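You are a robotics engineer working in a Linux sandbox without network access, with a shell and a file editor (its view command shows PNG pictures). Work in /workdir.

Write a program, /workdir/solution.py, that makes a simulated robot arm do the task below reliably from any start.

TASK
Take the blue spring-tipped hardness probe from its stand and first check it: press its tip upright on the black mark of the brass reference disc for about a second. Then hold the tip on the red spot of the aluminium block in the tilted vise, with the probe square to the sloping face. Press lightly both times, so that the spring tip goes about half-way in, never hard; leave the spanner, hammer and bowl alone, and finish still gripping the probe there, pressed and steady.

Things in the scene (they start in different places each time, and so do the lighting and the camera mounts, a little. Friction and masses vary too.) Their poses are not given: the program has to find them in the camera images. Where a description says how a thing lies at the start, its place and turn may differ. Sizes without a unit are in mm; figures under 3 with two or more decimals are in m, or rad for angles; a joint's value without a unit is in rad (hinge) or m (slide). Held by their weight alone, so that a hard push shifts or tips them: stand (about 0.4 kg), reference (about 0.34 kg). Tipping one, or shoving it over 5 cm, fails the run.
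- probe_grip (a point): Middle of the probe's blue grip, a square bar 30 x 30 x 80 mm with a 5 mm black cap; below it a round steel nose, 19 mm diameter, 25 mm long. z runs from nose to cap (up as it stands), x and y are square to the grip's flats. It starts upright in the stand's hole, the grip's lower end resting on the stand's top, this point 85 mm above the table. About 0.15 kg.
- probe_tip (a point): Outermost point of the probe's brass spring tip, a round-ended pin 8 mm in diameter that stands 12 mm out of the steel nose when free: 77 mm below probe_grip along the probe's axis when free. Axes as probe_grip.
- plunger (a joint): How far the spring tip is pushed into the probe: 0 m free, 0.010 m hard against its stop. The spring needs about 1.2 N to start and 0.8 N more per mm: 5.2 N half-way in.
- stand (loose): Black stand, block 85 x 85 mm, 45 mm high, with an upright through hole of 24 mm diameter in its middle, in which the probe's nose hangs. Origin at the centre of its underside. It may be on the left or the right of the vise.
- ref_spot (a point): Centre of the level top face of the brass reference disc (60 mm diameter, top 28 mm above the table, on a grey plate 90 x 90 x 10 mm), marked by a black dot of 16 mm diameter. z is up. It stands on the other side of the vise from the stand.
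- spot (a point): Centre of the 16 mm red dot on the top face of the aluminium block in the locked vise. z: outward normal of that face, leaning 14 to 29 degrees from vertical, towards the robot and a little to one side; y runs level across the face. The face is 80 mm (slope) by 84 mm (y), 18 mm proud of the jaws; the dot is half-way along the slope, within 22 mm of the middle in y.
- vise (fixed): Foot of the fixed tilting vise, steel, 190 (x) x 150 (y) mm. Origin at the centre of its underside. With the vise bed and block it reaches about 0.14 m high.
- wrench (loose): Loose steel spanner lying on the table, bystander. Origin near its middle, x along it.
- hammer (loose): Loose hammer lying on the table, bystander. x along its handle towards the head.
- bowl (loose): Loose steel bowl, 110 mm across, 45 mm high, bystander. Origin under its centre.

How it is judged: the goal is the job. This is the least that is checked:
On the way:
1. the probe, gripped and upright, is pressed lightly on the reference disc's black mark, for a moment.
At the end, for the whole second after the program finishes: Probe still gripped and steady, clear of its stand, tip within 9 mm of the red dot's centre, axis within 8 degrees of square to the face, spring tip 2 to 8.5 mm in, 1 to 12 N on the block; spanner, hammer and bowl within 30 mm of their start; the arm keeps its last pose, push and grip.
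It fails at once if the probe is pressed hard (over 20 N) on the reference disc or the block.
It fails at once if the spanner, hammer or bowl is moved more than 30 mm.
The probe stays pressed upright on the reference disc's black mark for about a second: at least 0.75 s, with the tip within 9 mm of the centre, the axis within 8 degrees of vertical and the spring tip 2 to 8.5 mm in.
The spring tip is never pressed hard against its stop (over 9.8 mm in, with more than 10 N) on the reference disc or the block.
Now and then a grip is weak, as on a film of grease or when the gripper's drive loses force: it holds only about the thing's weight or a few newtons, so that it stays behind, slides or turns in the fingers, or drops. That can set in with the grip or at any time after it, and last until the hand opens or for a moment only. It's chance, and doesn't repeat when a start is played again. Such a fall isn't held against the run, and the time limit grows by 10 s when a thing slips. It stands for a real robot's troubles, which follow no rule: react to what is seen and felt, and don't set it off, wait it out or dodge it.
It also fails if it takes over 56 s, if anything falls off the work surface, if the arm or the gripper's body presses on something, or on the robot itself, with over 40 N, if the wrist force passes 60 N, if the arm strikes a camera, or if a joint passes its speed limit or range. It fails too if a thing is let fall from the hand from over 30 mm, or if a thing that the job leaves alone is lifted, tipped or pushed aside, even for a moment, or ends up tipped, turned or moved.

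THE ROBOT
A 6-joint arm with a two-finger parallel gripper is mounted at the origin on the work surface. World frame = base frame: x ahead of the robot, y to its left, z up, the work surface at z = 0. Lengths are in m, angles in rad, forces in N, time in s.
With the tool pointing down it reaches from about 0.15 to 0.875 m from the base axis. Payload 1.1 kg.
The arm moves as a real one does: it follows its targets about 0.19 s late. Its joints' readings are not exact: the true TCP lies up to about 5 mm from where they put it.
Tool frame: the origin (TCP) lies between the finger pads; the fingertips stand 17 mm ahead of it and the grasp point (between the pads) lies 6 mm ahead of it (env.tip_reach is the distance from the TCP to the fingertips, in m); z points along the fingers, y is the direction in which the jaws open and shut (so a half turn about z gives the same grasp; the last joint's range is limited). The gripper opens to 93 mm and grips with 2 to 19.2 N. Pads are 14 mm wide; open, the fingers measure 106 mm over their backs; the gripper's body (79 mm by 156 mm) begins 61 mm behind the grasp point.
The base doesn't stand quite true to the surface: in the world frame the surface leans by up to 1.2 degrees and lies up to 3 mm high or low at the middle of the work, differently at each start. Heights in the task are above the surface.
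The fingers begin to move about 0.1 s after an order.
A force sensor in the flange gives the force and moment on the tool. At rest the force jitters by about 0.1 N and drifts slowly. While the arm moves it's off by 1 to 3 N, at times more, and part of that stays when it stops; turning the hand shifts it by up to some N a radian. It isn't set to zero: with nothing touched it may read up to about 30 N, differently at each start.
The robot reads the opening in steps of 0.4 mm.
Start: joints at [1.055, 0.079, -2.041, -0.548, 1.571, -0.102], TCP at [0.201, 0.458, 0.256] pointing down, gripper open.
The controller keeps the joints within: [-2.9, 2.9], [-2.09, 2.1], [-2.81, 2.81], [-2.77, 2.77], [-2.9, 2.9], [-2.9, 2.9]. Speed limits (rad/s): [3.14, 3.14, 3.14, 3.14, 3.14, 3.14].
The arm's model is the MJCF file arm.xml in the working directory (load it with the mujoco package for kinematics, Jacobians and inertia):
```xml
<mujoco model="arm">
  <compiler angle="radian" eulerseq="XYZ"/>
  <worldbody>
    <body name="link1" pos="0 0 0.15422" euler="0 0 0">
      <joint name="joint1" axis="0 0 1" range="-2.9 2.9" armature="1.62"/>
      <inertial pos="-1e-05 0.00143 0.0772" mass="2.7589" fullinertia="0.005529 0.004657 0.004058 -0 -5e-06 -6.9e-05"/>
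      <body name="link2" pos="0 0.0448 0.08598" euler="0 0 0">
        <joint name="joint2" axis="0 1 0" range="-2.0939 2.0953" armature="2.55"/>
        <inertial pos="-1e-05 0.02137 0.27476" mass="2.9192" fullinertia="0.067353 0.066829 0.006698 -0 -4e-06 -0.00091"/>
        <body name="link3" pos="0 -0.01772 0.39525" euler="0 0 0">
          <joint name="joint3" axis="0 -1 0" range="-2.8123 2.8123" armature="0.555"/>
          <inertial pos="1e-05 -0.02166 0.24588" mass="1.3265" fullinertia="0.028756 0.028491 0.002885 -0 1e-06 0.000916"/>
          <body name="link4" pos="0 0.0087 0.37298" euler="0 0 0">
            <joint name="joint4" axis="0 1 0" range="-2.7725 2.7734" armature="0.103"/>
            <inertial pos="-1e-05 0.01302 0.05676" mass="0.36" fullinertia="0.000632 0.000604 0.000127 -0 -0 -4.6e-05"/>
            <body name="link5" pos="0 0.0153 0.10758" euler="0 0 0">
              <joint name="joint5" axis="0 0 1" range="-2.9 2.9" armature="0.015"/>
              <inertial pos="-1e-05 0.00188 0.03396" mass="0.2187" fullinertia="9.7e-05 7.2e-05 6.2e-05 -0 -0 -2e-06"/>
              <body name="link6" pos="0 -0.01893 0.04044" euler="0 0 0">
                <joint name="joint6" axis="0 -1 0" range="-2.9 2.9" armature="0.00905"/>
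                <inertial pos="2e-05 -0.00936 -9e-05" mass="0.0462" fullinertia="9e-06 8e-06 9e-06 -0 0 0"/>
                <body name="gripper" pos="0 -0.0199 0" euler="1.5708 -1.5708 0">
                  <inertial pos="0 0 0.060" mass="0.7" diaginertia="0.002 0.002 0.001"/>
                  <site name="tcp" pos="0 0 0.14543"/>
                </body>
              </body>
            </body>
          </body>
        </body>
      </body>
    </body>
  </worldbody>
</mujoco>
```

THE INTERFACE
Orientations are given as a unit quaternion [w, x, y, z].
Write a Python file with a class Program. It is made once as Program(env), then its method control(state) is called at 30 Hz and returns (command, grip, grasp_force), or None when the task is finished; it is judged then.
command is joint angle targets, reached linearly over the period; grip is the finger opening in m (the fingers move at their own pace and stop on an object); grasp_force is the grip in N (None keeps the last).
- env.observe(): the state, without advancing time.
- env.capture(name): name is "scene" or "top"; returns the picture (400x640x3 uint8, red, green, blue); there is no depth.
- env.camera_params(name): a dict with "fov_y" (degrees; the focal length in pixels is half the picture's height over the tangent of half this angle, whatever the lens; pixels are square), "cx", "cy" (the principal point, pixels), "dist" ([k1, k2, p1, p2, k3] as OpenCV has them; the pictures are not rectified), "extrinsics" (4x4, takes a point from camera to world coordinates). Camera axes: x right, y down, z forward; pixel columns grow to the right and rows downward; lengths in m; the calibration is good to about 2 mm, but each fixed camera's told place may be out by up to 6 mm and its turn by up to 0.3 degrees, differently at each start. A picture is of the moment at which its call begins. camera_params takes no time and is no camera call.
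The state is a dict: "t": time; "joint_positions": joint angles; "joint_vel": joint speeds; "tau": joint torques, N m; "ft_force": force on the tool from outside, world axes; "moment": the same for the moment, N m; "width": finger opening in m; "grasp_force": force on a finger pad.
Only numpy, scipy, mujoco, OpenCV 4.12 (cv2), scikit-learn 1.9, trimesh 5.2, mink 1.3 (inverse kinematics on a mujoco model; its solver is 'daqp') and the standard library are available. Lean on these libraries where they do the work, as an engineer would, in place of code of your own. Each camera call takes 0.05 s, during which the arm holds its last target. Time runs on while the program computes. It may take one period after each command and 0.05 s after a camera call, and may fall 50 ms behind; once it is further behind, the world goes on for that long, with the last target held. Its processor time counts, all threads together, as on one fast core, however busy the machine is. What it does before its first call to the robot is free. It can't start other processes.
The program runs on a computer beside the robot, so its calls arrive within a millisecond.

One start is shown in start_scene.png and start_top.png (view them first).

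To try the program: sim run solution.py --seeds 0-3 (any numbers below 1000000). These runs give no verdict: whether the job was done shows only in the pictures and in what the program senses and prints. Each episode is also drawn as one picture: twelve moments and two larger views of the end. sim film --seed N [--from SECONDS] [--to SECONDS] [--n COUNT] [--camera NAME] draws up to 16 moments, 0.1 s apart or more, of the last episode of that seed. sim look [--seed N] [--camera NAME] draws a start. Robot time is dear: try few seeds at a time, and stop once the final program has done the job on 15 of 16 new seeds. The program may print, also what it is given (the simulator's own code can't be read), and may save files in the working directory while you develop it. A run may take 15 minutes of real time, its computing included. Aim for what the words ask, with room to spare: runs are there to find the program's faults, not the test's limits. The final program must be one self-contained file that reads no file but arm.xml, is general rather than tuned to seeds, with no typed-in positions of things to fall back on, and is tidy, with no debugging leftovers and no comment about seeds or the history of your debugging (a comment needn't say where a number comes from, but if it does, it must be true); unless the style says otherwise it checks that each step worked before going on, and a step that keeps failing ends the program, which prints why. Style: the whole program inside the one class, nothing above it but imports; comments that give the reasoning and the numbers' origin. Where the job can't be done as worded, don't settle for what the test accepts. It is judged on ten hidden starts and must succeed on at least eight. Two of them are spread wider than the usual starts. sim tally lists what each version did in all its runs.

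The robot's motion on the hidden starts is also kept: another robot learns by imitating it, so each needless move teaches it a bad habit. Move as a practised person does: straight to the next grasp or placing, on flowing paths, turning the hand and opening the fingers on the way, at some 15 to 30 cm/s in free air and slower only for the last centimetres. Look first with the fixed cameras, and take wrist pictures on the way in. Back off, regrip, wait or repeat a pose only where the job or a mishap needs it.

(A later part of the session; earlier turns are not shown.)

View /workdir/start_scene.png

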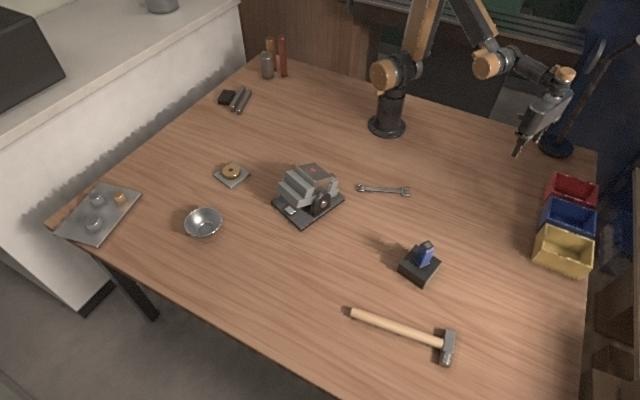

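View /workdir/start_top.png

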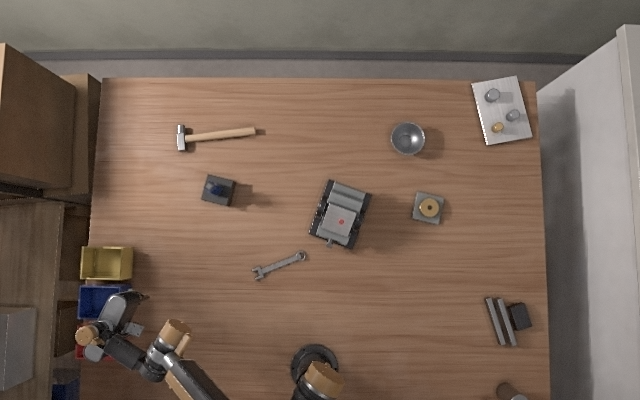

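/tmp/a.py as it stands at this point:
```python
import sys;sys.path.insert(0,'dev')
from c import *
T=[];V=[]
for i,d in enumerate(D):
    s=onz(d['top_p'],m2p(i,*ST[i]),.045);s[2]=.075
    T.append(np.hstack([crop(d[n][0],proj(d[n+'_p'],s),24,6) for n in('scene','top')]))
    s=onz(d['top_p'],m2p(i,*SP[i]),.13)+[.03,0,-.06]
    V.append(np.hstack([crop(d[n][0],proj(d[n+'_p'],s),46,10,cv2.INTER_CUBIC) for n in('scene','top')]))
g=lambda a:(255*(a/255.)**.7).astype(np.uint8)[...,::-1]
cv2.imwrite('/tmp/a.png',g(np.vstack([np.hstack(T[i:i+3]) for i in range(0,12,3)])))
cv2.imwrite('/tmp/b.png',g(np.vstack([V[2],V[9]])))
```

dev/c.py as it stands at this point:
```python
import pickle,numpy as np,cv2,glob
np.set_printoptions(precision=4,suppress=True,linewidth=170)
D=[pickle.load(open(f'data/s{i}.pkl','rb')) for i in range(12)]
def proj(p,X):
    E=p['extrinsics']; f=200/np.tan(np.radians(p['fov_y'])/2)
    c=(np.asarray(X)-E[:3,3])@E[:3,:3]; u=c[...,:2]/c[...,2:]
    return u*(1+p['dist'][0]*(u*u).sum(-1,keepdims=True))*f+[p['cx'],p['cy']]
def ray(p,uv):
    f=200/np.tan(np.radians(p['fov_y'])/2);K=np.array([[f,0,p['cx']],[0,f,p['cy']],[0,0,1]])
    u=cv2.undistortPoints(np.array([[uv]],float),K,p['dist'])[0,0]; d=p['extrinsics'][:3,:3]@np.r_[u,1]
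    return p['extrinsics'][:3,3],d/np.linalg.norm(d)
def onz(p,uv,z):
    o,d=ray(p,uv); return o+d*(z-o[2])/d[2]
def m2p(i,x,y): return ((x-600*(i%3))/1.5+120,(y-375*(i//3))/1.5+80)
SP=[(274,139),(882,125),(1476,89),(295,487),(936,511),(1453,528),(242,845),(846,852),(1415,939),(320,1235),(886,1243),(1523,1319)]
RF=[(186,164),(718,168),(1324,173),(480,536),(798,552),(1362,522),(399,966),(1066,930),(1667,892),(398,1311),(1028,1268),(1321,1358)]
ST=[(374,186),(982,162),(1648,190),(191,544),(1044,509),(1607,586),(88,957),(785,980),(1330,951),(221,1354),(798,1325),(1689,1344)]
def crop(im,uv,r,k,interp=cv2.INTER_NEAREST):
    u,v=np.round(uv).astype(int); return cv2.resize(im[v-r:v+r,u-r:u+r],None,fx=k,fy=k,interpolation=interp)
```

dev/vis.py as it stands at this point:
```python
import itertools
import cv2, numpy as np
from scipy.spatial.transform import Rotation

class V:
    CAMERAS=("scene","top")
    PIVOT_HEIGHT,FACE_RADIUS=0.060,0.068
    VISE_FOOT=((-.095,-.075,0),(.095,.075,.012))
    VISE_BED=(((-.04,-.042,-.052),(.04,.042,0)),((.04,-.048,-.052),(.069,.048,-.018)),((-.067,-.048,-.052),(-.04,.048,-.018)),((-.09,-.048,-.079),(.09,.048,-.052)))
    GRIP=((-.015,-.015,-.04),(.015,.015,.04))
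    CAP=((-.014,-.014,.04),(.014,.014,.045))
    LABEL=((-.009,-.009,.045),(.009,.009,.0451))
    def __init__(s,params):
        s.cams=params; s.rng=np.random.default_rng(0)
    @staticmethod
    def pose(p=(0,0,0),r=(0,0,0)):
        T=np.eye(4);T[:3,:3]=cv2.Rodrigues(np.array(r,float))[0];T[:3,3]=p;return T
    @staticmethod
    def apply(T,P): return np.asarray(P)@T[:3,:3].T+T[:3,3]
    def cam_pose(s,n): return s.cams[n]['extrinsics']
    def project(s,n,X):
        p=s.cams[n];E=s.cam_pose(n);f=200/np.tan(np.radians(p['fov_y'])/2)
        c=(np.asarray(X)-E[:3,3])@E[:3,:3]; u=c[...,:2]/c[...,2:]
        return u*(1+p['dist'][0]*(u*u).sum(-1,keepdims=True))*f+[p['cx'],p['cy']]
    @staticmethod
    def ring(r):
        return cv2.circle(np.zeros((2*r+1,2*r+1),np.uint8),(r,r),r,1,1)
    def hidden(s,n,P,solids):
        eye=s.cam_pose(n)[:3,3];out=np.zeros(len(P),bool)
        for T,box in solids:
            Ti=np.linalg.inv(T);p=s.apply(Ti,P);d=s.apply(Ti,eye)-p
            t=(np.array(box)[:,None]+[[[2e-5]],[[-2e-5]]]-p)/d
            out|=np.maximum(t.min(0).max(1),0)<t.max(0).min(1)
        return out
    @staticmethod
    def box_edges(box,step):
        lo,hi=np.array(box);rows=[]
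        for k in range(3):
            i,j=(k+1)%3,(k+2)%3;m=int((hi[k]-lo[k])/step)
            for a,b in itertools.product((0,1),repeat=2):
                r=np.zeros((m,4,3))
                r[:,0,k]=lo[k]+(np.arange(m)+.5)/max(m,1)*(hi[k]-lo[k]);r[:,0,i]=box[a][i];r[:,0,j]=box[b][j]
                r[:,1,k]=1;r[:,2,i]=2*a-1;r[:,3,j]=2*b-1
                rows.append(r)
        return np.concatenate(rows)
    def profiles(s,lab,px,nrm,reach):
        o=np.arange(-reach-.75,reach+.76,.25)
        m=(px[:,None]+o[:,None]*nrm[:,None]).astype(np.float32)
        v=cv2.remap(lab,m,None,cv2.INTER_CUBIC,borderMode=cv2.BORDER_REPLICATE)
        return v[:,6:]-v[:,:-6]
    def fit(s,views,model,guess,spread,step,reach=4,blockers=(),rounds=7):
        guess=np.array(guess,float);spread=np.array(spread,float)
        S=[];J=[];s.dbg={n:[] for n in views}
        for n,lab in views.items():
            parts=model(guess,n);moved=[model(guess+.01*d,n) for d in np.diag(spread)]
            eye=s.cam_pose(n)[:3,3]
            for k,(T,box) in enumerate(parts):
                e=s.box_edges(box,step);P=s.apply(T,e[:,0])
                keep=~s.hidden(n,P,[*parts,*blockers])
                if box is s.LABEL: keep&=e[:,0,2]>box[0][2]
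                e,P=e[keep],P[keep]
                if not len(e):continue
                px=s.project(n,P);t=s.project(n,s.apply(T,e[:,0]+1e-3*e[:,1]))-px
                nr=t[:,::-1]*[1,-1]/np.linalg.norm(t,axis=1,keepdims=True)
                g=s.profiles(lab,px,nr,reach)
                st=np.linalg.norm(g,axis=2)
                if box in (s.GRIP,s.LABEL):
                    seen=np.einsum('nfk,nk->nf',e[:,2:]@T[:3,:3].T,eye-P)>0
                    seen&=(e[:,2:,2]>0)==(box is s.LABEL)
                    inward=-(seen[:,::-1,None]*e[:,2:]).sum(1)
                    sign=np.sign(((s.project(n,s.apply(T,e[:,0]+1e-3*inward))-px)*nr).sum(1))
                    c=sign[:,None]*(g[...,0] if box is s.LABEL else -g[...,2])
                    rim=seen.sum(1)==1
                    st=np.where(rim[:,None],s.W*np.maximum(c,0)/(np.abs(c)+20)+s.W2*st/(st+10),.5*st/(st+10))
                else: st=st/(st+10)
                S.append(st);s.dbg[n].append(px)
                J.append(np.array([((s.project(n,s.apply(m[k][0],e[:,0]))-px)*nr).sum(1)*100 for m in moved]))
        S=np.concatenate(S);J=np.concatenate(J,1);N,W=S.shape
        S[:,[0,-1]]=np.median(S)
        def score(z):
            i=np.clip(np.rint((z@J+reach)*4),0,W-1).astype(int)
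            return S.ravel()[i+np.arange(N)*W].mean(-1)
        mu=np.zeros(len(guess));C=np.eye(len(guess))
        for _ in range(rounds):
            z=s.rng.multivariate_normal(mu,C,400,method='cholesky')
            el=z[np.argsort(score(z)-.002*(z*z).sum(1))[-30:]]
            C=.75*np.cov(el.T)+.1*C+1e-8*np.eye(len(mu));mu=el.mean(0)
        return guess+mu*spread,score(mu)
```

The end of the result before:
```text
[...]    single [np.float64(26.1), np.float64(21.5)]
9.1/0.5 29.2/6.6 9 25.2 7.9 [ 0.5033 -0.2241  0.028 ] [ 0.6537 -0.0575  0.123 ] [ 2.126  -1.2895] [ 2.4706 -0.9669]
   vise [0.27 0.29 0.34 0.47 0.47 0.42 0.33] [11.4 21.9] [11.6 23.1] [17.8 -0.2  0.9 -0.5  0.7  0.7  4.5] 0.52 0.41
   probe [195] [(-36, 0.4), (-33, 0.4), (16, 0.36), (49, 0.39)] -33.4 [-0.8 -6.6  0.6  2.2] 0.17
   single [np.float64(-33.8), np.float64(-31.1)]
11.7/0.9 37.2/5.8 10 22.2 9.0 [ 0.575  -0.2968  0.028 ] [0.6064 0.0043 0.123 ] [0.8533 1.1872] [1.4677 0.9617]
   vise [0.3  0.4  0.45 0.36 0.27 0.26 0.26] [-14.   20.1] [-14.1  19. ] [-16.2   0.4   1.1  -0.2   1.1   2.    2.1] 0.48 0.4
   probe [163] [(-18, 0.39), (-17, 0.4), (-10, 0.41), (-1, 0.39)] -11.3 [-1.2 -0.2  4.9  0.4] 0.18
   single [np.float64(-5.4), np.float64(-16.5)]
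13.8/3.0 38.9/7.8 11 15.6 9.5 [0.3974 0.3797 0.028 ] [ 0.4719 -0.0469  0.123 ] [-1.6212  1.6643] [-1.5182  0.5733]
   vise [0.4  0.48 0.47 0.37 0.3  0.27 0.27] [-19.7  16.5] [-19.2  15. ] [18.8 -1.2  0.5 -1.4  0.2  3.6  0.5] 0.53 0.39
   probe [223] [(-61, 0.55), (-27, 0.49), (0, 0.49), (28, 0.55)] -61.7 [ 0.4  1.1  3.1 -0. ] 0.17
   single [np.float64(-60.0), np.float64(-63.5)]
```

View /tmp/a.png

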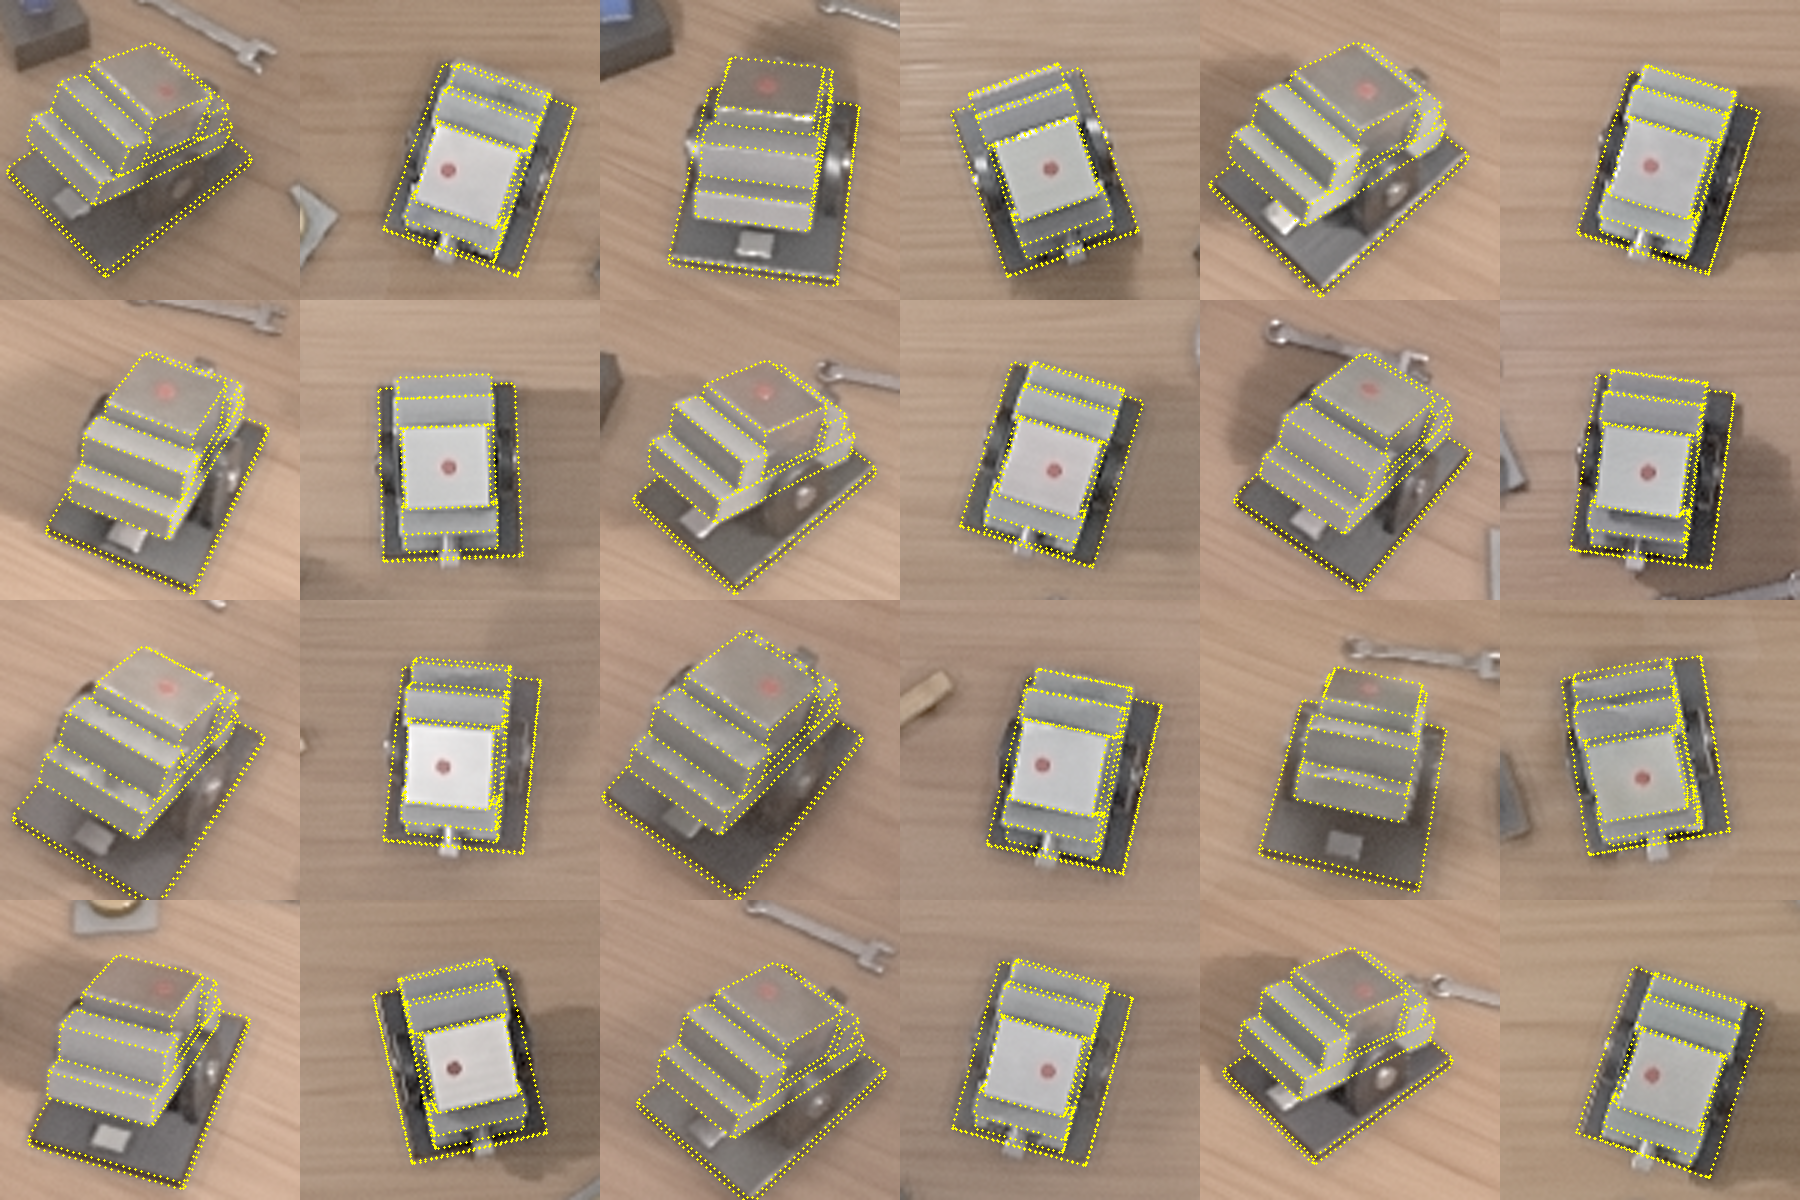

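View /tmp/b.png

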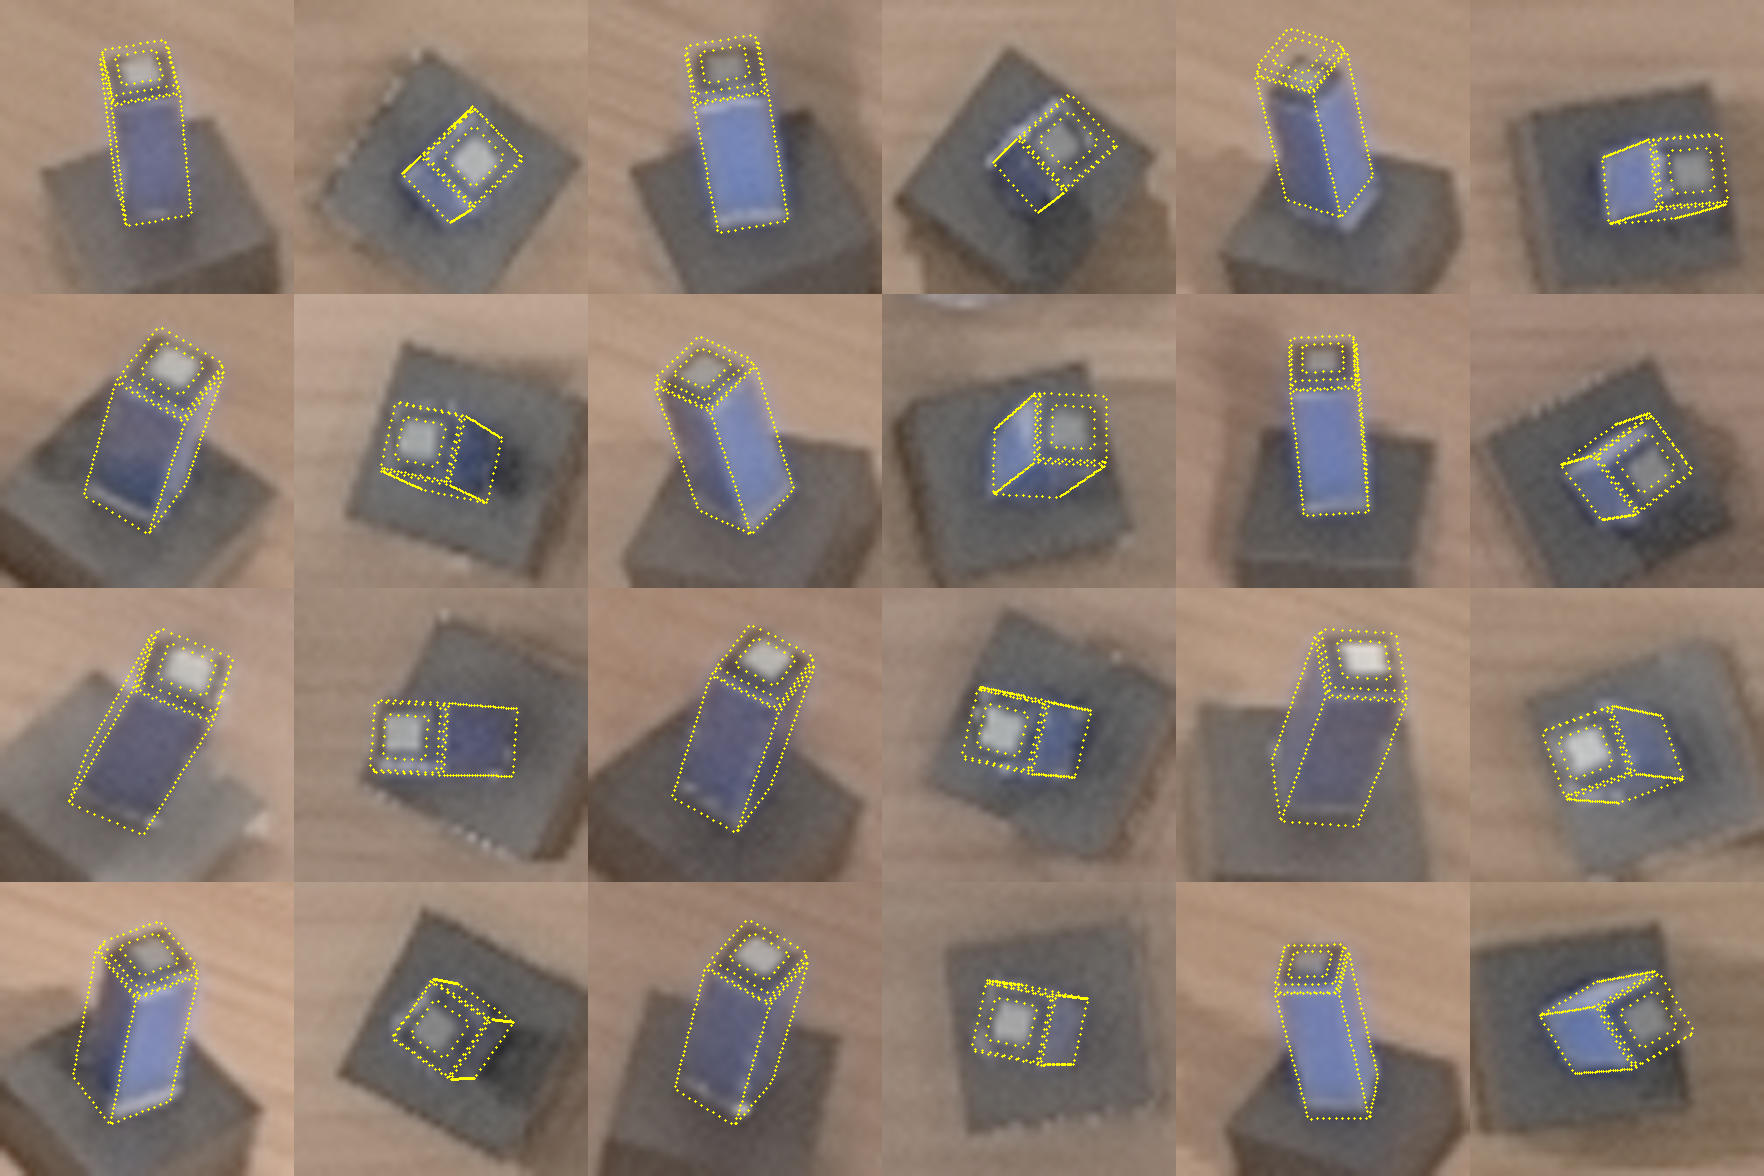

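```bash
cd /workdir; cat > solution.py <<'E'
import itertools

import cv2
import mink
import mujoco
import numpy as np


class Program:
    """Take the probe, check it on the reference disc, then hold it on the red spot.

    The tip must land within 9 mm, yet each camera may be out by 12 mm at the table and the
    arm by 5 mm. So one Kalman filter holds these errors together with the places of the things
    and the probe's seat in the fingers. The held probe is looked at just above each mark, where
    probe and mark share the camera's error. The depth of each press comes from force alone.

    The job is a generator that yields once per control period.
    """

    class Failure(Exception):
        """A step cannot be done; the message says why."""

    DT = 1 / 30
    CAMERAS = ("scene", "top")
    UP = np.array([0.0, 0.0, 1.0])

    # Sizes from the task, in m. A box is (lowest corner, highest corner) in its own frame.
    GRIP = ((-0.015, -0.015, -0.040), (0.015, 0.015, 0.040))
    STAND = ((-0.0425, -0.0425, 0.0), (0.0425, 0.0425, 0.045))
    TIP_LENGTH, CAP_TOP, GRIP_HEIGHT, DISC_HEIGHT = 0.077, 0.045, 0.085, 0.028
    PRELOAD, STIFFNESS, PRESS_FORCE = 1.2, 800.0, 5.2

    # Sizes measured in the camera pictures: the cap and the pale label on it; the vise's foot;
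    # its block, jaws and bed about the middle of the face, which swings round the pivot.
    CAP = ((-0.014, -0.014, 0.040), (0.014, 0.014, 0.045))
    LABEL = ((-0.008, -0.008, 0.045), (0.008, 0.008, 0.0451))
    VISE_FOOT = ((-0.095, -0.075, 0.0), (0.095, 0.075, 0.012))
    VISE_BED = (((-0.040, -0.042, -0.052), (0.040, 0.042, 0.0)),
                ((0.040, -0.048, -0.052), (0.069, 0.048, -0.018)),
                ((-0.067, -0.048, -0.052), (-0.040, 0.048, -0.018)),
                ((-0.090, -0.048, -0.079), (0.090, 0.048, -0.052)))
    PIVOT_HEIGHT, FACE_RADIUS = 0.059, 0.069

    # The pads take the grip a little above its middle, so that the probe hangs from them.
    GRASP_HEIGHT, PAD_AHEAD = 0.010, 0.006
    OPEN_WIDTH, GRIP_FORCE = 0.075, 19.2
    SPEED, ACCELERATION, TURN_RATE = 0.28, 0.7, 1.3
    # The arm runs on for about 0.25 s after a touch (lag and sensing): under 4 mm at this speed,
    # which the spring's 10 mm of travel takes up.
    TOUCH_SPEED = 0.014
    HOVER = 0.020

    # The filter's unknowns with their standard deviations: about half of the task's bounds for
    # the errors, and wide for the places that the pictures must give.
    UNKNOWNS = {
        "scene": [0.0035] * 3 + [0.003] * 3,    # shift and turn of the camera
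        "top": [0.0035] * 3 + [0.003] * 3,
        "table": [0.002, 0.010, 0.010],         # height and slopes
        "joints": [0.003] * 6,                  # true minus read angle
        "disc": [0.05] * 2,
        "spot": [0.05] * 3,
        "stand": [0.05] * 2,
        "seat": [0.01, 0.0005, 0.01, 0.02],     # probe in the hand: shift, turn about the jaw axis
    }

    def __init__(self, env):
        self.env = env
        self.model = mujoco.MjModel.from_xml_path("arm.xml")
        self.data = mujoco.MjData(self.model)
        self.arm = mink.Configuration(self.model)
        self.reach = mink.FrameTask("tcp", "site", position_cost=1.0, orientation_cost=0.3)
        self.rng = np.random.default_rng(0)
        ends = np.cumsum([len(sigma) for sigma in self.UNKNOWNS.values()])
        self.at = {name: slice(end - len(sigma), end)
                   for (name, sigma), end in zip(self.UNKNOWNS.items(), ends)}
        self.x = np.zeros(ends[-1])
        self.P = np.diag(np.concatenate(list(self.UNKNOWNS.values())) ** 2)
        cv2.cvtColor(np.zeros((1, 1, 3), np.float32), cv2.COLOR_RGB2Lab)
        self.lens = {name: env.camera_params(name) for name in self.CAMERAS}
        self.state = env.observe()
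        self.command = np.array(self.state["joint_positions"])
        self.width = self.state["width"]
        self.job = self.run()

    def control(self, state):
        self.state = state
        try:
            next(self.job)
        except StopIteration:
            return None
        except self.Failure as failure:
            print(f"Stopped: {failure}")
            return None
        return self.command.copy(), self.width, self.GRIP_FORCE

    # ------------------------------------------------------------------ the job

    def run(self):
        probe = self.survey()
        yield from self.pick(probe)
        for name in ("disc", "spot"):
            yield from self.press(name)

    def pick(self, probe):
        now = self.hand(self.command)
        turns = [self.pose(turn=(0, 0, k * np.pi / 2)) for k in range(4)]
        self.grasp = self.pose((0, 0, self.GRASP_HEIGHT + self.PAD_AHEAD), (0, np.pi, 0))
        goal = min((probe @ turn @ np.linalg.inv(self.grasp) for turn in turns),
                   key=lambda hand: self.angle(now, hand))
        self.width = self.OPEN_WIDTH
        tips = self.pose((0, 0, self.env.tip_reach))
        yield from self.move(tips, goal @ self.pose((0, 0, -0.06)) @ tips, arrive=0.01)
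        self.dev("above")
        yield from self.move(tips, goal @ tips)
        yield from self.wait(0.3)
        self.dev("around")
        self.width = 0.0
        yield from self.wait(1.2)
        self.dev("closed")
        q = self.state["joint_positions"]
        self.fuse(lambda x: (self.held(q, x)[:3, 3] - self.on_table(x[self.at["stand"]], self.GRIP_HEIGHT, x)) @ goal[:3, :3], [0.001, 0.02, 0.0005])

    def press(self, name):
        tip = self.tip_in_hand()
        goal = self.aim(name)
        yield from self.move(tip, goal @ self.pose((0, 0, self.HOVER)), leave=0.045 if name == "disc" else 0.015, arrive=0.01)
        self.dev(name + "0")
        yield from self.wait(0.4)
        self.dev(name + "1")
        zero = []
        for _ in range(4):
            zero.append(self.state["ft_force"])
            yield
        zero = np.mean(zero, axis=0)
        h, count = self.HOVER, 0
        while count < 45 and h > -0.03:
            force = (self.state["ft_force"] - zero) @ goal[:3, 2]
            if force > 1.5 or count:
                count += 1
                if count > 8:
                    h -= 1.5 * self.DT * (self.PRESS_FORCE - force) / self.STIFFNESS
            else:
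                h -= self.TOUCH_SPEED * self.DT
            self.steer(goal @ self.pose((0, 0, h)) @ np.linalg.inv(tip))
            yield
        self.dev(name + "2")

    def aim(self, name):
        if name == "disc":
            point, normal = self.on_table(self.x[self.at["disc"]], self.DISC_HEIGHT), self.table_normal()
        else:
            point, normal = self.x[self.at["spot"]], self.face_normal
        return self.aligned(self.held(self.command), point, normal)

    # ------------------------------------------------------------------ geometry

    @staticmethod
    def pose(shift=(0, 0, 0), turn=(0, 0, 0)):
        """A 4x4 pose from a position and a rotation vector."""
        T = np.eye(4)
        T[:3, :3], T[:3, 3] = cv2.Rodrigues(np.array(turn, float))[0], shift
        return T

    @staticmethod
    def apply(T, points):
        return np.asarray(points) @ T[:3, :3].T + T[:3, 3]

    @staticmethod
    def turn_between(A, B):
        """The rotation vector, in world axes, that turns pose A like pose B."""
        return cv2.Rodrigues(B[:3, :3] @ A[:3, :3].T)[0].ravel()

    def angle(self, A, B):
        return np.linalg.norm(self.turn_between(A, B))

    def aligned(self, T, point, axis):
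        """Pose T taken to a point, and turned as little as brings its z onto an axis."""
        cross = np.cross(T[:3, 2], axis)
        sine = np.linalg.norm(cross) + 1e-12
        out = self.pose(turn=cross / sine * np.arctan2(sine, T[:3, 2] @ axis)) @ T
        out[:3, 3] = point
        return out

    # ------------------------------------------------------------------ the estimate

    def value(self, name, x=None):
        return (self.x if x is None else x)[self.at[name]]

    def forget(self, name, value, sigma):
        """Start an unknown afresh."""
        at = self.at[name]
        self.P[at, :] = self.P[:, at] = 0.0
        self.x[at], self.P[at, at] = value, np.diag(np.square(sigma))

    def fuse(self, residual, sigma):
        """Kalman update with a measurement that says residual(x) = 0, give or take sigma."""
        r = np.atleast_1d(residual(self.x))
        H = np.array([residual(self.x + d) - r for d in 1e-5 * np.eye(len(self.x))]).T / 1e-5
        S = H @ self.P @ H.T + np.eye(len(r)) * np.square(sigma)
        gain = np.linalg.solve(S, H @ self.P).T
        self.x = self.x - gain @ r
        self.P = self.P - gain @ S @ gain.T

    def on_table(self, xy, height, x=None):
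        level, *slope = self.value("table", x)
        return np.array([*xy, height + level + (xy - self.middle) @ slope])

    def table_normal(self):
        normal = np.append(-self.value("table")[1:], 1.0)
        return normal / np.linalg.norm(normal)

    def hand(self, q, x=None):
        """The true pose of the TCP for joint readings q."""
        self.data.qpos[:] = q + self.value("joints", x)
        mujoco.mj_kinematics(self.model, self.data)
        T = np.eye(4)
        T[:3, :3], T[:3, 3] = self.data.site_xmat[0].reshape(3, 3), self.data.site_xpos[0]
        return T

    def probe_in_hand(self, seat):
        pads = np.array([0, 0, self.PAD_AHEAD])
        return self.pose(pads, (0, seat[3], 0)) @ self.pose(seat[:3] - pads) @ self.grasp

    def tip_in_hand(self):
        return self.probe_in_hand(self.value("seat")) @ self.pose((0, 0, -self.TIP_LENGTH))

    def held(self, q, x=None):
        """The pose of the probe's grip while it is in the hand."""
        return self.hand(q, x) @ self.probe_in_hand(self.value("seat", x))

    # ------------------------------------------------------------------ motion

    def steer(self, hand):
        """Set the joint targets for a hand pose, at no more than 2/3 of the speed limit."""
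        offsets = self.value("joints")
        self.arm.update(self.command + offsets)
        self.reach.set_target(mink.SE3.from_matrix(hand))
        for _ in range(2):
            self.arm.integrate_inplace(mink.solve_ik(self.arm, [self.reach], 1.0, "daqp", 1e-6), 1.0)
        self.command += np.clip(self.arm.q - offsets - self.command, -2.1 * self.DT, 2.1 * self.DT)

    def wait(self, seconds):
        for _ in range(round(seconds / self.DT)):
            yield

    def clearance(self, points):
        """Each point's distance from the vise."""
        gaps = []
        for T, box in self.vise:
            local = self.apply(np.linalg.inv(T), points)
            gaps.append(np.linalg.norm(local - np.clip(local, *box), axis=-1))
        return np.min(gaps, axis=0)

    def arch(self, start, out, end, back):
        """The shortest Bezier curve that leaves along out, arrives against back and stays 45 mm
        from the vise (or as far as its ends do)."""
        u = np.linspace(0, 1, 60)[:, None]
        weights = np.hstack([(1 - u) ** 3, 3 * u * (1 - u) ** 2, 3 * u * u * (1 - u), u ** 3])
        rises = min(0.06, 0.3 * np.linalg.norm(end - start)) + np.arange(0, 0.25, 0.03)
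        curves = np.array([weights @ [start, start + a * out, end + b * back, end]
                           for a, b in itertools.product(rises, repeat=2)])
        gaps = self.clearance(curves)
        needed = np.minimum.reduce([
            np.full(gaps.shape, 0.045),
            gaps[0, 0] + 0.4 * np.linalg.norm(curves - start, axis=2),
            gaps[0, -1] + 0.4 * np.linalg.norm(curves - end, axis=2)])
        lengths = np.linalg.norm(np.diff(curves, axis=1), axis=2).sum(axis=1)
        return curves[np.argmin(lengths + 100 * (needed - gaps).max(axis=1))]

    def move(self, tool, goal, leave=0.0, arrive=0.0, speed=SPEED):
        """Take a frame fixed in the hand to a goal in one stroke: straight, or, given lengths to
        leave and arrive along the frame's own axis, over an arch, turning on the way."""
        start = self.hand(self.command) @ tool
        a, b = start[:3, 3], goal[:3, 3]
        if leave or arrive:
            out, back = (T[:3, 2] * np.sign(T[2, 2]) for T in (start, goal))
            curve = self.arch(a + leave * out, out * bool(leave), b + arrive * back, back)
            corners = np.vstack([a, curve, b])
        else:
            corners = np.array([a, b])
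        along = np.append(0, np.cumsum(np.linalg.norm(np.diff(corners, axis=0), axis=1) + 1e-9))
        s, ds = np.linspace(0, along[-1], 200, retstep=True)

        def place(at):
            return np.array([np.interp(at, along, column) for column in corners.T]).T

        # Speed along the path: limited by the turn of the hand and by bends, and ramped.
        turn = self.turn_between(start, goal)
        share = np.clip((s - leave) / (s[-1] - leave - arrive), 0, 1)
        share = share * share * (3 - 2 * share)
        bend = np.linalg.norm(place(s + 0.01) - 2 * place(s) + place(s - 0.01), axis=1) / 0.01 ** 2
        limit = np.minimum.reduce([
            np.full(len(s), speed ** 2),
            (self.TURN_RATE / (np.linalg.norm(turn) * np.gradient(share, ds) + 1e-6)) ** 2,
            2 * self.ACCELERATION / (bend + 1e-6)])
        limit[[0, -1]] = 0.0
        v = np.sqrt((limit + 2 * self.ACCELERATION * np.abs(s[:, None] - s)).min(axis=1))
        times = np.append(0, np.cumsum(2 * ds / (v[1:] + v[:-1])))
        for t in np.arange(self.DT, times[-1] + self.DT, self.DT):
            at = np.interp(t, times, s)
            T = self.pose(turn=turn * np.interp(at, s, share)) @ start
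            T[:3, 3] = place(at)
            self.steer(T @ np.linalg.inv(tool))
            yield

    # ------------------------------------------------------------------ cameras

    def picture(self, name):
        """A picture in Lab colours: lightness, redness, yellowness (blue is negative)."""
        return cv2.cvtColor(self.env.capture(name).astype(np.float32) / 255, cv2.COLOR_RGB2Lab)

    def camera(self, name, x=None):
        error = self.value(name, x)
        return self.lens[name]["extrinsics"] @ self.pose(error[:3], error[3:])

    def intrinsics(self, name):
        lens = self.lens[name]
        f = 200 / np.tan(np.radians(lens["fov_y"]) / 2)
        return np.array([[f, 0, lens["cx"]], [0, f, lens["cy"]], [0, 0, 1]]), np.array(lens["dist"])

    def project(self, name, points, x=None):
        T = self.camera(name, x)
        local = (points - T[:3, 3]) @ T[:3, :3]
        pixels = cv2.projectPoints(local.reshape(-1, 1, 3), np.zeros(3), np.zeros(3),
                                   *self.intrinsics(name))[0]
        return pixels.reshape(*local.shape[:-1], 2)

    def unproject(self, name, pixels, height):
        """The points at a given height that are seen at these pixels."""
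        T, pixels = self.camera(name), np.array(pixels, float)
        flat = cv2.undistortPoints(pixels.reshape(-1, 1, 2), *self.intrinsics(name))[:, 0]
        rays = np.column_stack([flat, np.ones(len(flat))]) @ T[:3, :3].T
        return (T[:3, 3] + rays * (height - T[2, 3]) / rays[:, 2:]).reshape(*pixels.shape[:-1], 3)

    @staticmethod
    def in_reach(points):
        """Whether points lie in the working sector ahead of the arm, clear of its base."""
        x, y = points[..., 0], points[..., 1]
        return (np.hypot(x, y) < 0.875) & (x > 0.15) & (np.abs(y) < 0.58)

    @staticmethod
    def ring(radius):
        size = 2 * radius + 1
        return cv2.circle(np.zeros((size, size), np.uint8), (radius, radius), radius, 1)

    def find_dot(self, name, lab, kind, height, near=None, within=0):
        """The sub-pixel centre of the disc's black dot, the red spot or the cap's label, or None.
        Each differs from everything on a ring round it, in any light."""
        light, red, yellow = cv2.split(cv2.GaussianBlur(lab, (0, 0), 0.7))
        # The marks are 16 mm across: about 6 pixels from the top, 4 to 6 in the scene view.
        radius = 5 if name == "top" else 4
        ring = self.ring(radius)
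        if kind == "spot":
            shade, score = red, red - cv2.dilate(red, ring)
        elif kind == "disc":
            shade = -light
            score = np.minimum((cv2.erode(light, ring) - light) / 2, cv2.erode(yellow - red, ring))
        else:
            radius -= 1
            shade = light
            score = np.minimum(light - cv2.filter2D(light, -1, self.ring(radius) / self.ring(radius).sum()), 3 * (14 - np.hypot(red, yellow)))
            score = cv2.GaussianBlur(score, (0, 0), 1.0)
        pixels = np.argwhere(score > 3.0)[:, ::-1]
        if near is not None:
            pixels = pixels[np.linalg.norm(pixels - self.project(name, near), axis=1) < within]
        elif len(pixels):
            pixels = pixels[self.in_reach(self.unproject(name, pixels, height))]
        if not len(pixels):
            return None
        centre = pixels[np.argmax(score[pixels[:, 1], pixels[:, 0]])].astype(float)
        rows, columns = np.mgrid[-radius:radius + 1, -radius:radius + 1]
        r = np.hypot(rows, columns)
        for _ in range(4):
            patch = cv2.getRectSubPix(shade, r.shape, tuple(centre))
            patch = patch - np.median(patch[np.abs(r - radius) < 0.5])
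            weight = np.maximum(patch - 0.3 * patch[r < 2].max(), 1e-6) * (r < radius)
            centre += [np.average(columns, weights=weight), np.average(rows, weights=weight)]
        return centre

    def blue_blobs(self, name, lab, height):
        """The pixels of each patch of blue in reach that could be the grip, largest first."""
        count, labels, stats, centres = cv2.connectedComponentsWithStats(
            (lab[..., 2] < -7).astype(np.uint8))
        areas = stats[:, cv2.CC_STAT_AREA]
        fits = (areas > 25) & (areas < 700) & self.in_reach(self.unproject(name, centres, height))
        return [np.argwhere(labels == k)[:, ::-1] for k in np.argsort(-areas) if fits[k]]

    def hidden(self, eye, points, solids):
        """Which points have one of the solids between them and the eye (slab test)."""
        out = np.zeros(len(points), bool)
        for T, box in solids:
            local = (points - T[:3, 3]) @ T[:3, :3]
            shrunk = np.array(box)[:, None] + [[[2e-5]], [[-2e-5]]]
            t = (shrunk - local) / ((eye - points) @ T[:3, :3])
            out |= np.maximum(t.min(axis=0).max(axis=1), 0) < t.max(axis=0).min(axis=1)
        return out

    @staticmethod
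    def box_edges(box, step):
        """Samples along a box's edges: point, direction, and the normals of the two faces."""
        samples = []
        for k, a, b in itertools.product(range(3), (0, 1), (0, 1)):
            i, j, length = (k + 1) % 3, (k + 2) % 3, box[1][k] - box[0][k]
            count = int(length / step)
            edge = np.zeros((count, 4, 3))
            edge[:, 0, k] = np.linspace(box[0][k], box[1][k], 2 * count + 1)[1::2]
            edge[:, 0, i], edge[:, 0, j] = box[a][i], box[b][j]
            edge[:, 1, k], edge[:, 2, i], edge[:, 3, j] = 1, 2 * a - 1, 2 * b - 1
            samples.append(edge)
        return np.concatenate(samples)

    def edge_evidence(self, name, lab, T, box, edges, reach):
        """For edge samples of a box: their pixels, their normals in the picture, and how much the
        picture looks like that edge at each quarter pixel along the normal."""
        points = self.apply(T, edges[:, 0])
        pixels = self.project(name, points)
        tangent = self.project(name, self.apply(T, edges[:, 0] + 1e-3 * edges[:, 1])) - pixels
        normal = tangent[:, ::-1] * [1, -1] / np.linalg.norm(tangent, axis=1, keepdims=True)
        offsets = np.arange(-4 * reach - 3, 4 * reach + 4)[:, None] / 4
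        line = cv2.remap(lab, (pixels[:, None] + offsets * normal[:, None]).astype(np.float32),
                         None, cv2.INTER_CUBIC, borderMode=cv2.BORDER_REPLICATE)
        change = line[:, 6:] - line[:, :-6]
        contrast = np.linalg.norm(change, axis=2)
        evidence = contrast / (contrast + 10)       # saturates, so that glints do not rule
        if box in (self.GRIP, self.LABEL):
            # On their outlines the sense is known too: bluer, or paler, on the inside.
            view = self.camera(name)[:3, 3] - points
            shown = np.einsum("nfk,nk->nf", edges[:, 2:] @ T[:3, :3].T, view) > 0
            shown &= (edges[:, 2:, 2] > 0) == (box is self.LABEL)
            inward = -(shown[:, ::-1, None] * edges[:, 2:]).sum(axis=1)
            step = self.project(name, self.apply(T, edges[:, 0] + 1e-3 * inward)) - pixels
            sense = np.sign((step * normal).sum(axis=1))[:, None]
            rise = np.maximum(sense * (change[..., 0] if box is self.LABEL else -change[..., 2]), 0)
            outline = (shown.sum(axis=1) == 1)[:, None]
            evidence = 0.4 * evidence + outline * 2 * rise / (rise + 20)
        return pixels, normal, evidence

    def fit(self, views, model, guess, spread, step, reach=4, blockers=(), rounds=8):
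        """Fit the edges of model(parameters, camera), a list of posed boxes, to the pictures by a
        cross-entropy search round the guess. Returns the parameters and the mean evidence."""
        guess, spread = np.array(guess, float), np.array(spread, float)
        evidence, slopes = [], []
        for name, lab in views.items():
            eye, solids = self.camera(name)[:3, 3], model(guess, name)
            nudged = [model(guess + 0.01 * d, name) for d in np.diag(spread)]
            for k, (T, box) in enumerate(solids):
                edges = self.box_edges(box, step)
                edges = edges[~self.hidden(eye, self.apply(T, edges[:, 0]), [*solids, *blockers])]
                if len(edges):
                    pixels, normal, found = self.edge_evidence(name, lab, T, box, edges, reach)
                    moved = np.array([self.apply(other[k][0], edges[:, 0]) for other in nudged])
                    slopes.append(((self.project(name, moved) - pixels) * normal).sum(axis=2) / 0.01)
                    evidence.append(found)
        if not evidence:
            return guess, 0.0
        evidence, slopes = np.vstack(evidence), np.hstack(slopes)
        evidence[:, [0, -1]] = np.median(evidence)
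        rows = np.arange(len(evidence))

        def score(z):
            column = np.clip(np.rint(4 * (z @ slopes + reach)), 0, 8 * reach).astype(int)
            return evidence[rows, column].mean(axis=-1)

        mean, cov = np.zeros(len(guess)), np.eye(len(guess))
        for _ in range(rounds):
            z = self.rng.multivariate_normal(mean, cov, 300, method="cholesky")
            best = z[np.argsort(score(z) - 0.002 * (z * z).sum(axis=1))[-25:]]
            mean, cov = best.mean(axis=0), 0.8 * np.cov(best.T) + 0.15 * cov
        return guess + mean * spread, score(mean)

    # ------------------------------------------------------------------ finding the things

    def survey(self):
        """Find both marks, the face's slope and the probe. Returns the probe's pose."""
        views = {name: self.picture(name) for name in self.CAMERAS}
        self.find_marks(views)
        self.find_vise(views)
        return self.find_standing_probe(views)

    def sight(self, name, pixel, point):
        """Tell the filter that point(x) is seen at a pixel, to about a third of a pixel."""
        if pixel is not None:
            self.fuse(lambda x: self.project(name, point(x), x) - pixel, 0.3)

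    def mark(self, kind, x=None):
        if kind == "disc":
            return self.on_table(self.value(kind, x), self.DISC_HEIGHT, x)
        return self.value(kind, x)

    def find_marks(self, views):
        # Over the vise's range of tilt the spot's height varies by only 3 mm either way.
        heights = {"spot": self.PIVOT_HEIGHT + 0.93 * self.FACE_RADIUS, "disc": self.DISC_HEIGHT}
        for kind, height in heights.items():
            pixel = self.find_dot("top", views["top"], kind, height)
            if pixel is None:
                raise self.Failure(f"the {kind} is not to be seen")
            point = self.unproject("top", pixel, height)
            if kind == "spot":
                self.middle = point[:2]
                self.forget(kind, point, [0.05, 0.05, 0.008])
            else:
                self.forget(kind, point[:2], [0.05, 0.05])
            self.sight("top", pixel, lambda x: self.mark(kind, x))
        for kind, within in (("disc", 11), ("spot", 7)):
            pixel = self.find_dot("scene", views["scene"], kind, 0, self.mark(kind), within)
            self.sight("scene", pixel, lambda x: self.mark(kind, x))

    def find_vise(self, views):
        """Fit the vise round the red spot; its long edges give the face's normal."""
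        def vise(p, name):
            yaw, tilt, aside, *shift = p
            bed = (self.pose(self.mark("spot") + shift, (0, 0, yaw))
                   @ self.pose((0, -aside, 0), (0, -tilt, 0)))
            pivot = self.apply(bed, (0, 0, -self.FACE_RADIUS))
            foot = self.aligned(bed, pivot - self.PIVOT_HEIGHT * up, up)
            return [(foot, self.VISE_FOOT)] + [(bed, box) for box in self.VISE_BED]

        up = self.table_normal()
        tries = [self.fit(views, vise, [yaw, 0.375, 0, 0, 0, 0], [0.1, 0.08, 0.014] + [1e-4] * 3,
                          step=0.016, reach=10, rounds=5) for yaw in np.linspace(-0.66, 0.66, 7)]
        p, score = max(tries, key=lambda found: found[1])
        for _ in range(2):
            p, score = self.fit(views, vise, p, [0.03, 0.04, 0.003] + [0.001] * 3, step=0.007)
        print("vise", np.degrees(p[:2]), p[2:] * 1e3, score)
        if score < 0.33:
            raise self.Failure("the vise's edges do not match the pictures")
        self.vise = vise(p, None)
        self.face_normal = self.vise[1][0][:3, 2]
        height = self.PIVOT_HEIGHT + self.FACE_RADIUS * np.cos(p[1])
        self.fuse(lambda x: (self.on_table(self.mark("spot", x)[:2], height, x)
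                             - self.mark("spot", x))[2:], 0.002)

    def find_standing_probe(self, views):
        blobs = self.blue_blobs("scene", views["scene"], self.GRIP_HEIGHT)
        if not blobs:
            raise self.Failure("the probe is not to be seen")
        rough = self.unproject("scene", blobs[0].mean(axis=0), self.GRIP_HEIGHT)
        rough = self.unproject("scene", blobs[0].mean(axis=0), self.on_table(rough[:2], self.GRIP_HEIGHT - 0.012)[2])
        self.forget("stand", rough[:2], [0.05, 0.05])

        def label(x):
            return self.on_table(self.value("stand", x), self.GRIP_HEIGHT, x) + self.CAP_TOP * self.table_normal()

        for name in ("top", "scene"):
            pixel = self.find_dot(name, views[name], "label", 0, label(self.x), 6 if name == "top" else 3)
            print("label", name, None if pixel is None else pixel - self.project(name, label(self.x)))
            self.sight(name, pixel, label)

        def probe(p, name):
            T = self.aligned(self.pose(turn=(0, 0, p[0])), centre + p[1:], up)
            return [(T, box) for box in (self.GRIP, self.CAP, self.LABEL)]

        centre, up = self.on_table(self.value("stand"), self.GRIP_HEIGHT), self.table_normal()
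        tries = [self.fit(views, probe, [yaw, 0, 0, 0], [0.15] + [0.0005] * 3, step=0.004, rounds=4)
                 for yaw in np.arange(4) * np.pi / 8]
        p, score = max(tries, key=lambda found: found[1])
        p, score = self.fit(views, probe, p, [0.1] + [0.0007] * 3, step=0.003)
        print("probe", [(round(np.degrees(a[0])), round(float(b), 2)) for a, b in tries], np.degrees(p[0]), p[1:] * 1e3, score)
        return probe(p * [1, 0, 0, 0], None)[0][0]
E
cat > dev/off.py <<'E'
import sys,time;sys.path[:0]=['dev','.']
from c import *
from solution import Program
class Env:
    tip_reach=.017
    def __init__(s,d):s.d=d
    def camera_params(s,n):return s.d[n+'_p']
    def observe(s):return s.d['state']
    def capture(s,n):return s.d[n][0]
if __name__=='__main__':
  for i,d in enumerate(D):
    p=Program(Env(d));t=time.process_time();T=p.survey();print(i,round(time.process_time()-t,2),T[:3,3],p.value('table'),p.value('scene')*1e3,'\n')
  print(p.hand(p.command),np.sqrt(np.diag(p.P))*1e3)
E
OMP_NUM_THREADS=1 python dev/off.py
```

```text
vise [-19.0228  24.1629] [18.081   1.1695 -0.3242 -0.2351] 0.45342857
label top [-0.0395 -0.7732]
label scene [ 0.0489 -0.3447]
probe [(10, 0.4), (32, 0.46), (45, 0.49), (54, 0.46)] 42.466451899701596 [0.6583 0.4301 0.0894] 0.4931153678271188
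0 0.58 [ 0.4957 -0.1763  0.0851] [ 0.0009 -0.0021  0.0046] [-1.0466  3.8715 -0.0172 -3.2549 -0.8679  0.9637] 

vise [18.2086 19.3803] [-4.3308 -0.9081 -0.5443 -0.4492] 0.5486275
label top [-0.6752 -0.7042]
label scene [-0.082  -0.3355]
probe [(19, 0.41), (32, 0.45), (42, 0.48), (55, 0.45)] 39.71601119907081 [-0.1816 -0.136  -0.1316] 0.4918729655344549
1 0.59 [ 0.5517 -0.1876  0.0846] [-0.0003 -0.0011  0.0004] [ 3.2566 -1.2476 -0.09    0.6861  2.5844 -0.0688] 

vise [-16.2125  21.5774] [ 9.562   0.3967  0.0188 -1.3988] 0.55701214
label top [ 0.4955 -0.2371]
label scene [0.3902 0.4262]
probe [(0, 0.5), (17, 0.45), (40, 0.44), (78, 0.46)] -0.5224006690795946 [ 0.5774 -0.9725 -0.326 ] 0.5034537846985333
2 0.51 [ 0.4912 -0.3371  0.0818] [ 0.0001 -0.0035  0.011 ] [-2.6544 -0.5678 -3.0424  0.1495 -1.5006  0.9088] 

vise [ 3.1449 15.5814] [-2.585   0.6512  0.1085 -0.5022] 0.54946136
label top [-0.0871  0.397 ]
label scene [-0.2539  0.254 ]
probe [(-9, 0.46), (14, 0.41), (49, 0.39), (78, 0.46)] -10.434462672709202 [-0.0975 -0.3249 -0.098 ] 0.46463994764046923
3 0.4 [0.5082 0.2362 0.0856] [-0.0003  0.002   0.005 ] [-0.8023 -1.0677 -0.8701  1.3018 -0.6627  0.5336] 

vise [-16.8141  21.5517] [-5.1745  1.3067 -0.4161  0.0891] 0.5270569
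label top [-1.7515 -1.9457]
label scene [-0.8908 -1.0122]
probe [(0, 0.52), (10, 0.47), (53, 0.43), (84, 0.49)] 0.10703244808536862 [ 1.0022 -1.0613 -0.333 ] 0.5206253024972193
4 0.35 [ 0.621  -0.3067  0.0855] [ 0.0006 -0.001   0.0005] [ 0.4002  3.9328  3.0531 -3.3262  0.9983  0.586 ] 

vise [-8.8789 13.4239] [-6.4557  0.9755 -0.0769 -0.738 ] 0.5096612
label top [-0.9698  1.1119]
label scene [-1.3173 -1.9685]
probe [(18, 0.41), (35, 0.47), (40, 0.46), (45, 0.43)] 37.05500765087609 [ 0.1404 -0.1807 -0.1708] 0.46473648891738606
5 0.33 [ 0.4389 -0.2462  0.0867] [ 0.0001 -0.0028 -0.0039] [ 0.8543  2.3572  2.9922 -2.8632  1.9575  1.4855] 

vise [-4.7263 26.1822] [ 4.9033  1.4583 -0.1758 -0.2733] 0.4880093
label top [ 0.0464 -2.8742]
label scene [ 0.1784 -2.2589]
probe [(-2, 0.47), (8, 0.44), (69, 0.41), (80, 0.46)] -3.026253018034373 [-0.3605 -0.4665 -0.0582] 0.46323296281040843
6 0.36 [0.4563 0.4227 0.0893] [-0.     -0.0086  0.0073] [ 0.5679 -0.5333  1.135   0.0577 -0.001   1.0352] 

vise [-10.8773  17.8567] [15.4036  0.9242 -0.1859 -0.7122] 0.47379395
label top [ 0.2698 -1.2582]
label scene [ 0.981  -0.6658]
probe [(-11, 0.47), (18, 0.44), (52, 0.44), (74, 0.48)] 75.72568986192366 [ 0.446   0.0443 -0.1511] 0.48522998872288803
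7 0.33 [0.3941 0.2387 0.0871] [ 0.0005 -0.0012  0.0099] [-1.7824  2.5385  0.7939 -1.3073 -2.432   0.6926] 

vise [11.0349 25.855 ] [-4.8233  1.5696  0.4321 -0.0421] 0.49935713
label top [-0.934  -1.0383]
label scene [-0.3201 -0.2921]
probe [(7, 0.44), (23, 0.47), (34, 0.46), (55, 0.41)] 21.59446571276787 [-0.3781 -0.3576  0.0094] 0.4641449428166636
8 0.33 [0.4569 0.3182 0.0848] [-0.0003  0.      0.0003] [ 0.1579 -2.0683 -0.5     1.5365  0.1912 -0.3103] 

vise [11.2488 22.0008] [17.7847  1.1448  0.1792  0.85  ] 0.51154155
label top [-0.4726 -2.7505]
label scene [-1.071  -1.9055]
probe [(-6, 0.37), (30, 0.39), (47, 0.41), (55, 0.4)] 47.55939907804658 [ 0.3608 -0.1148 -0.8852] 0.4166554929551259
9 0.38 [0.4217 0.1538 0.0894] [ 0.0004 -0.0106  0.0075] [-1.2687  0.5915 -1.8788 -0.8575 -0.9835  1.6885] 

vise [-14.0126  19.4891] [-15.8331   0.0218  -0.1545  -1.6569] 0.47881344
label top [-0.5039 -2.7871]
label scene [ 0.3103 -1.1575]
probe [(-6, 0.46), (14, 0.38), (44, 0.37), (70, 0.43)] -6.704387018889165 [-0.0578  0.2996  0.1542] 0.4639845063253669
10 0.36 [0.4413 0.1914 0.087 ] [-0.0001 -0.0047  0.0069] [-1.1516 -0.2535  1.124   0.1403 -0.6735  1.0776] 

vise [-18.7202  17.0691] [18.529   1.0159 -0.1385  0.656 ] 0.51893234
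label top [-1.9696 -1.3085]
label scene None
probe [(12, 0.52), (25, 0.58), (31, 0.57), (66, 0.5)] 26.87745343431928 [ 0.1006 -0.2665  0.1786] 0.5792093052675865
11 0.37 [ 0.426  -0.3964  0.0858] [-0.0003  0.0006 -0.0033] [ 1.147  -1.0331 -0.106   0.7997  0.9504 -0.4587] 

[[ 0.4021  0.9156 -0.0012  0.2007]
 [ 0.9156 -0.4021 -0.0022  0.4573]
 [-0.0025 -0.0003 -1.      0.2546]
 [ 0.      0.      0.      1.    ]] [ 3.0186  2.864   3.1     2.5442  2.6239  2.7844  3.058   3.0546  3.1762  2.6571  2.5081  2.894   1.901   9.9156  6.8997  3.      3.      3.      3.      3.      3.
  4.0359  3.6713  3.6444  3.5184  2.4671  3.9475  4.1132 10.      0.5    10.     20.    ]
```

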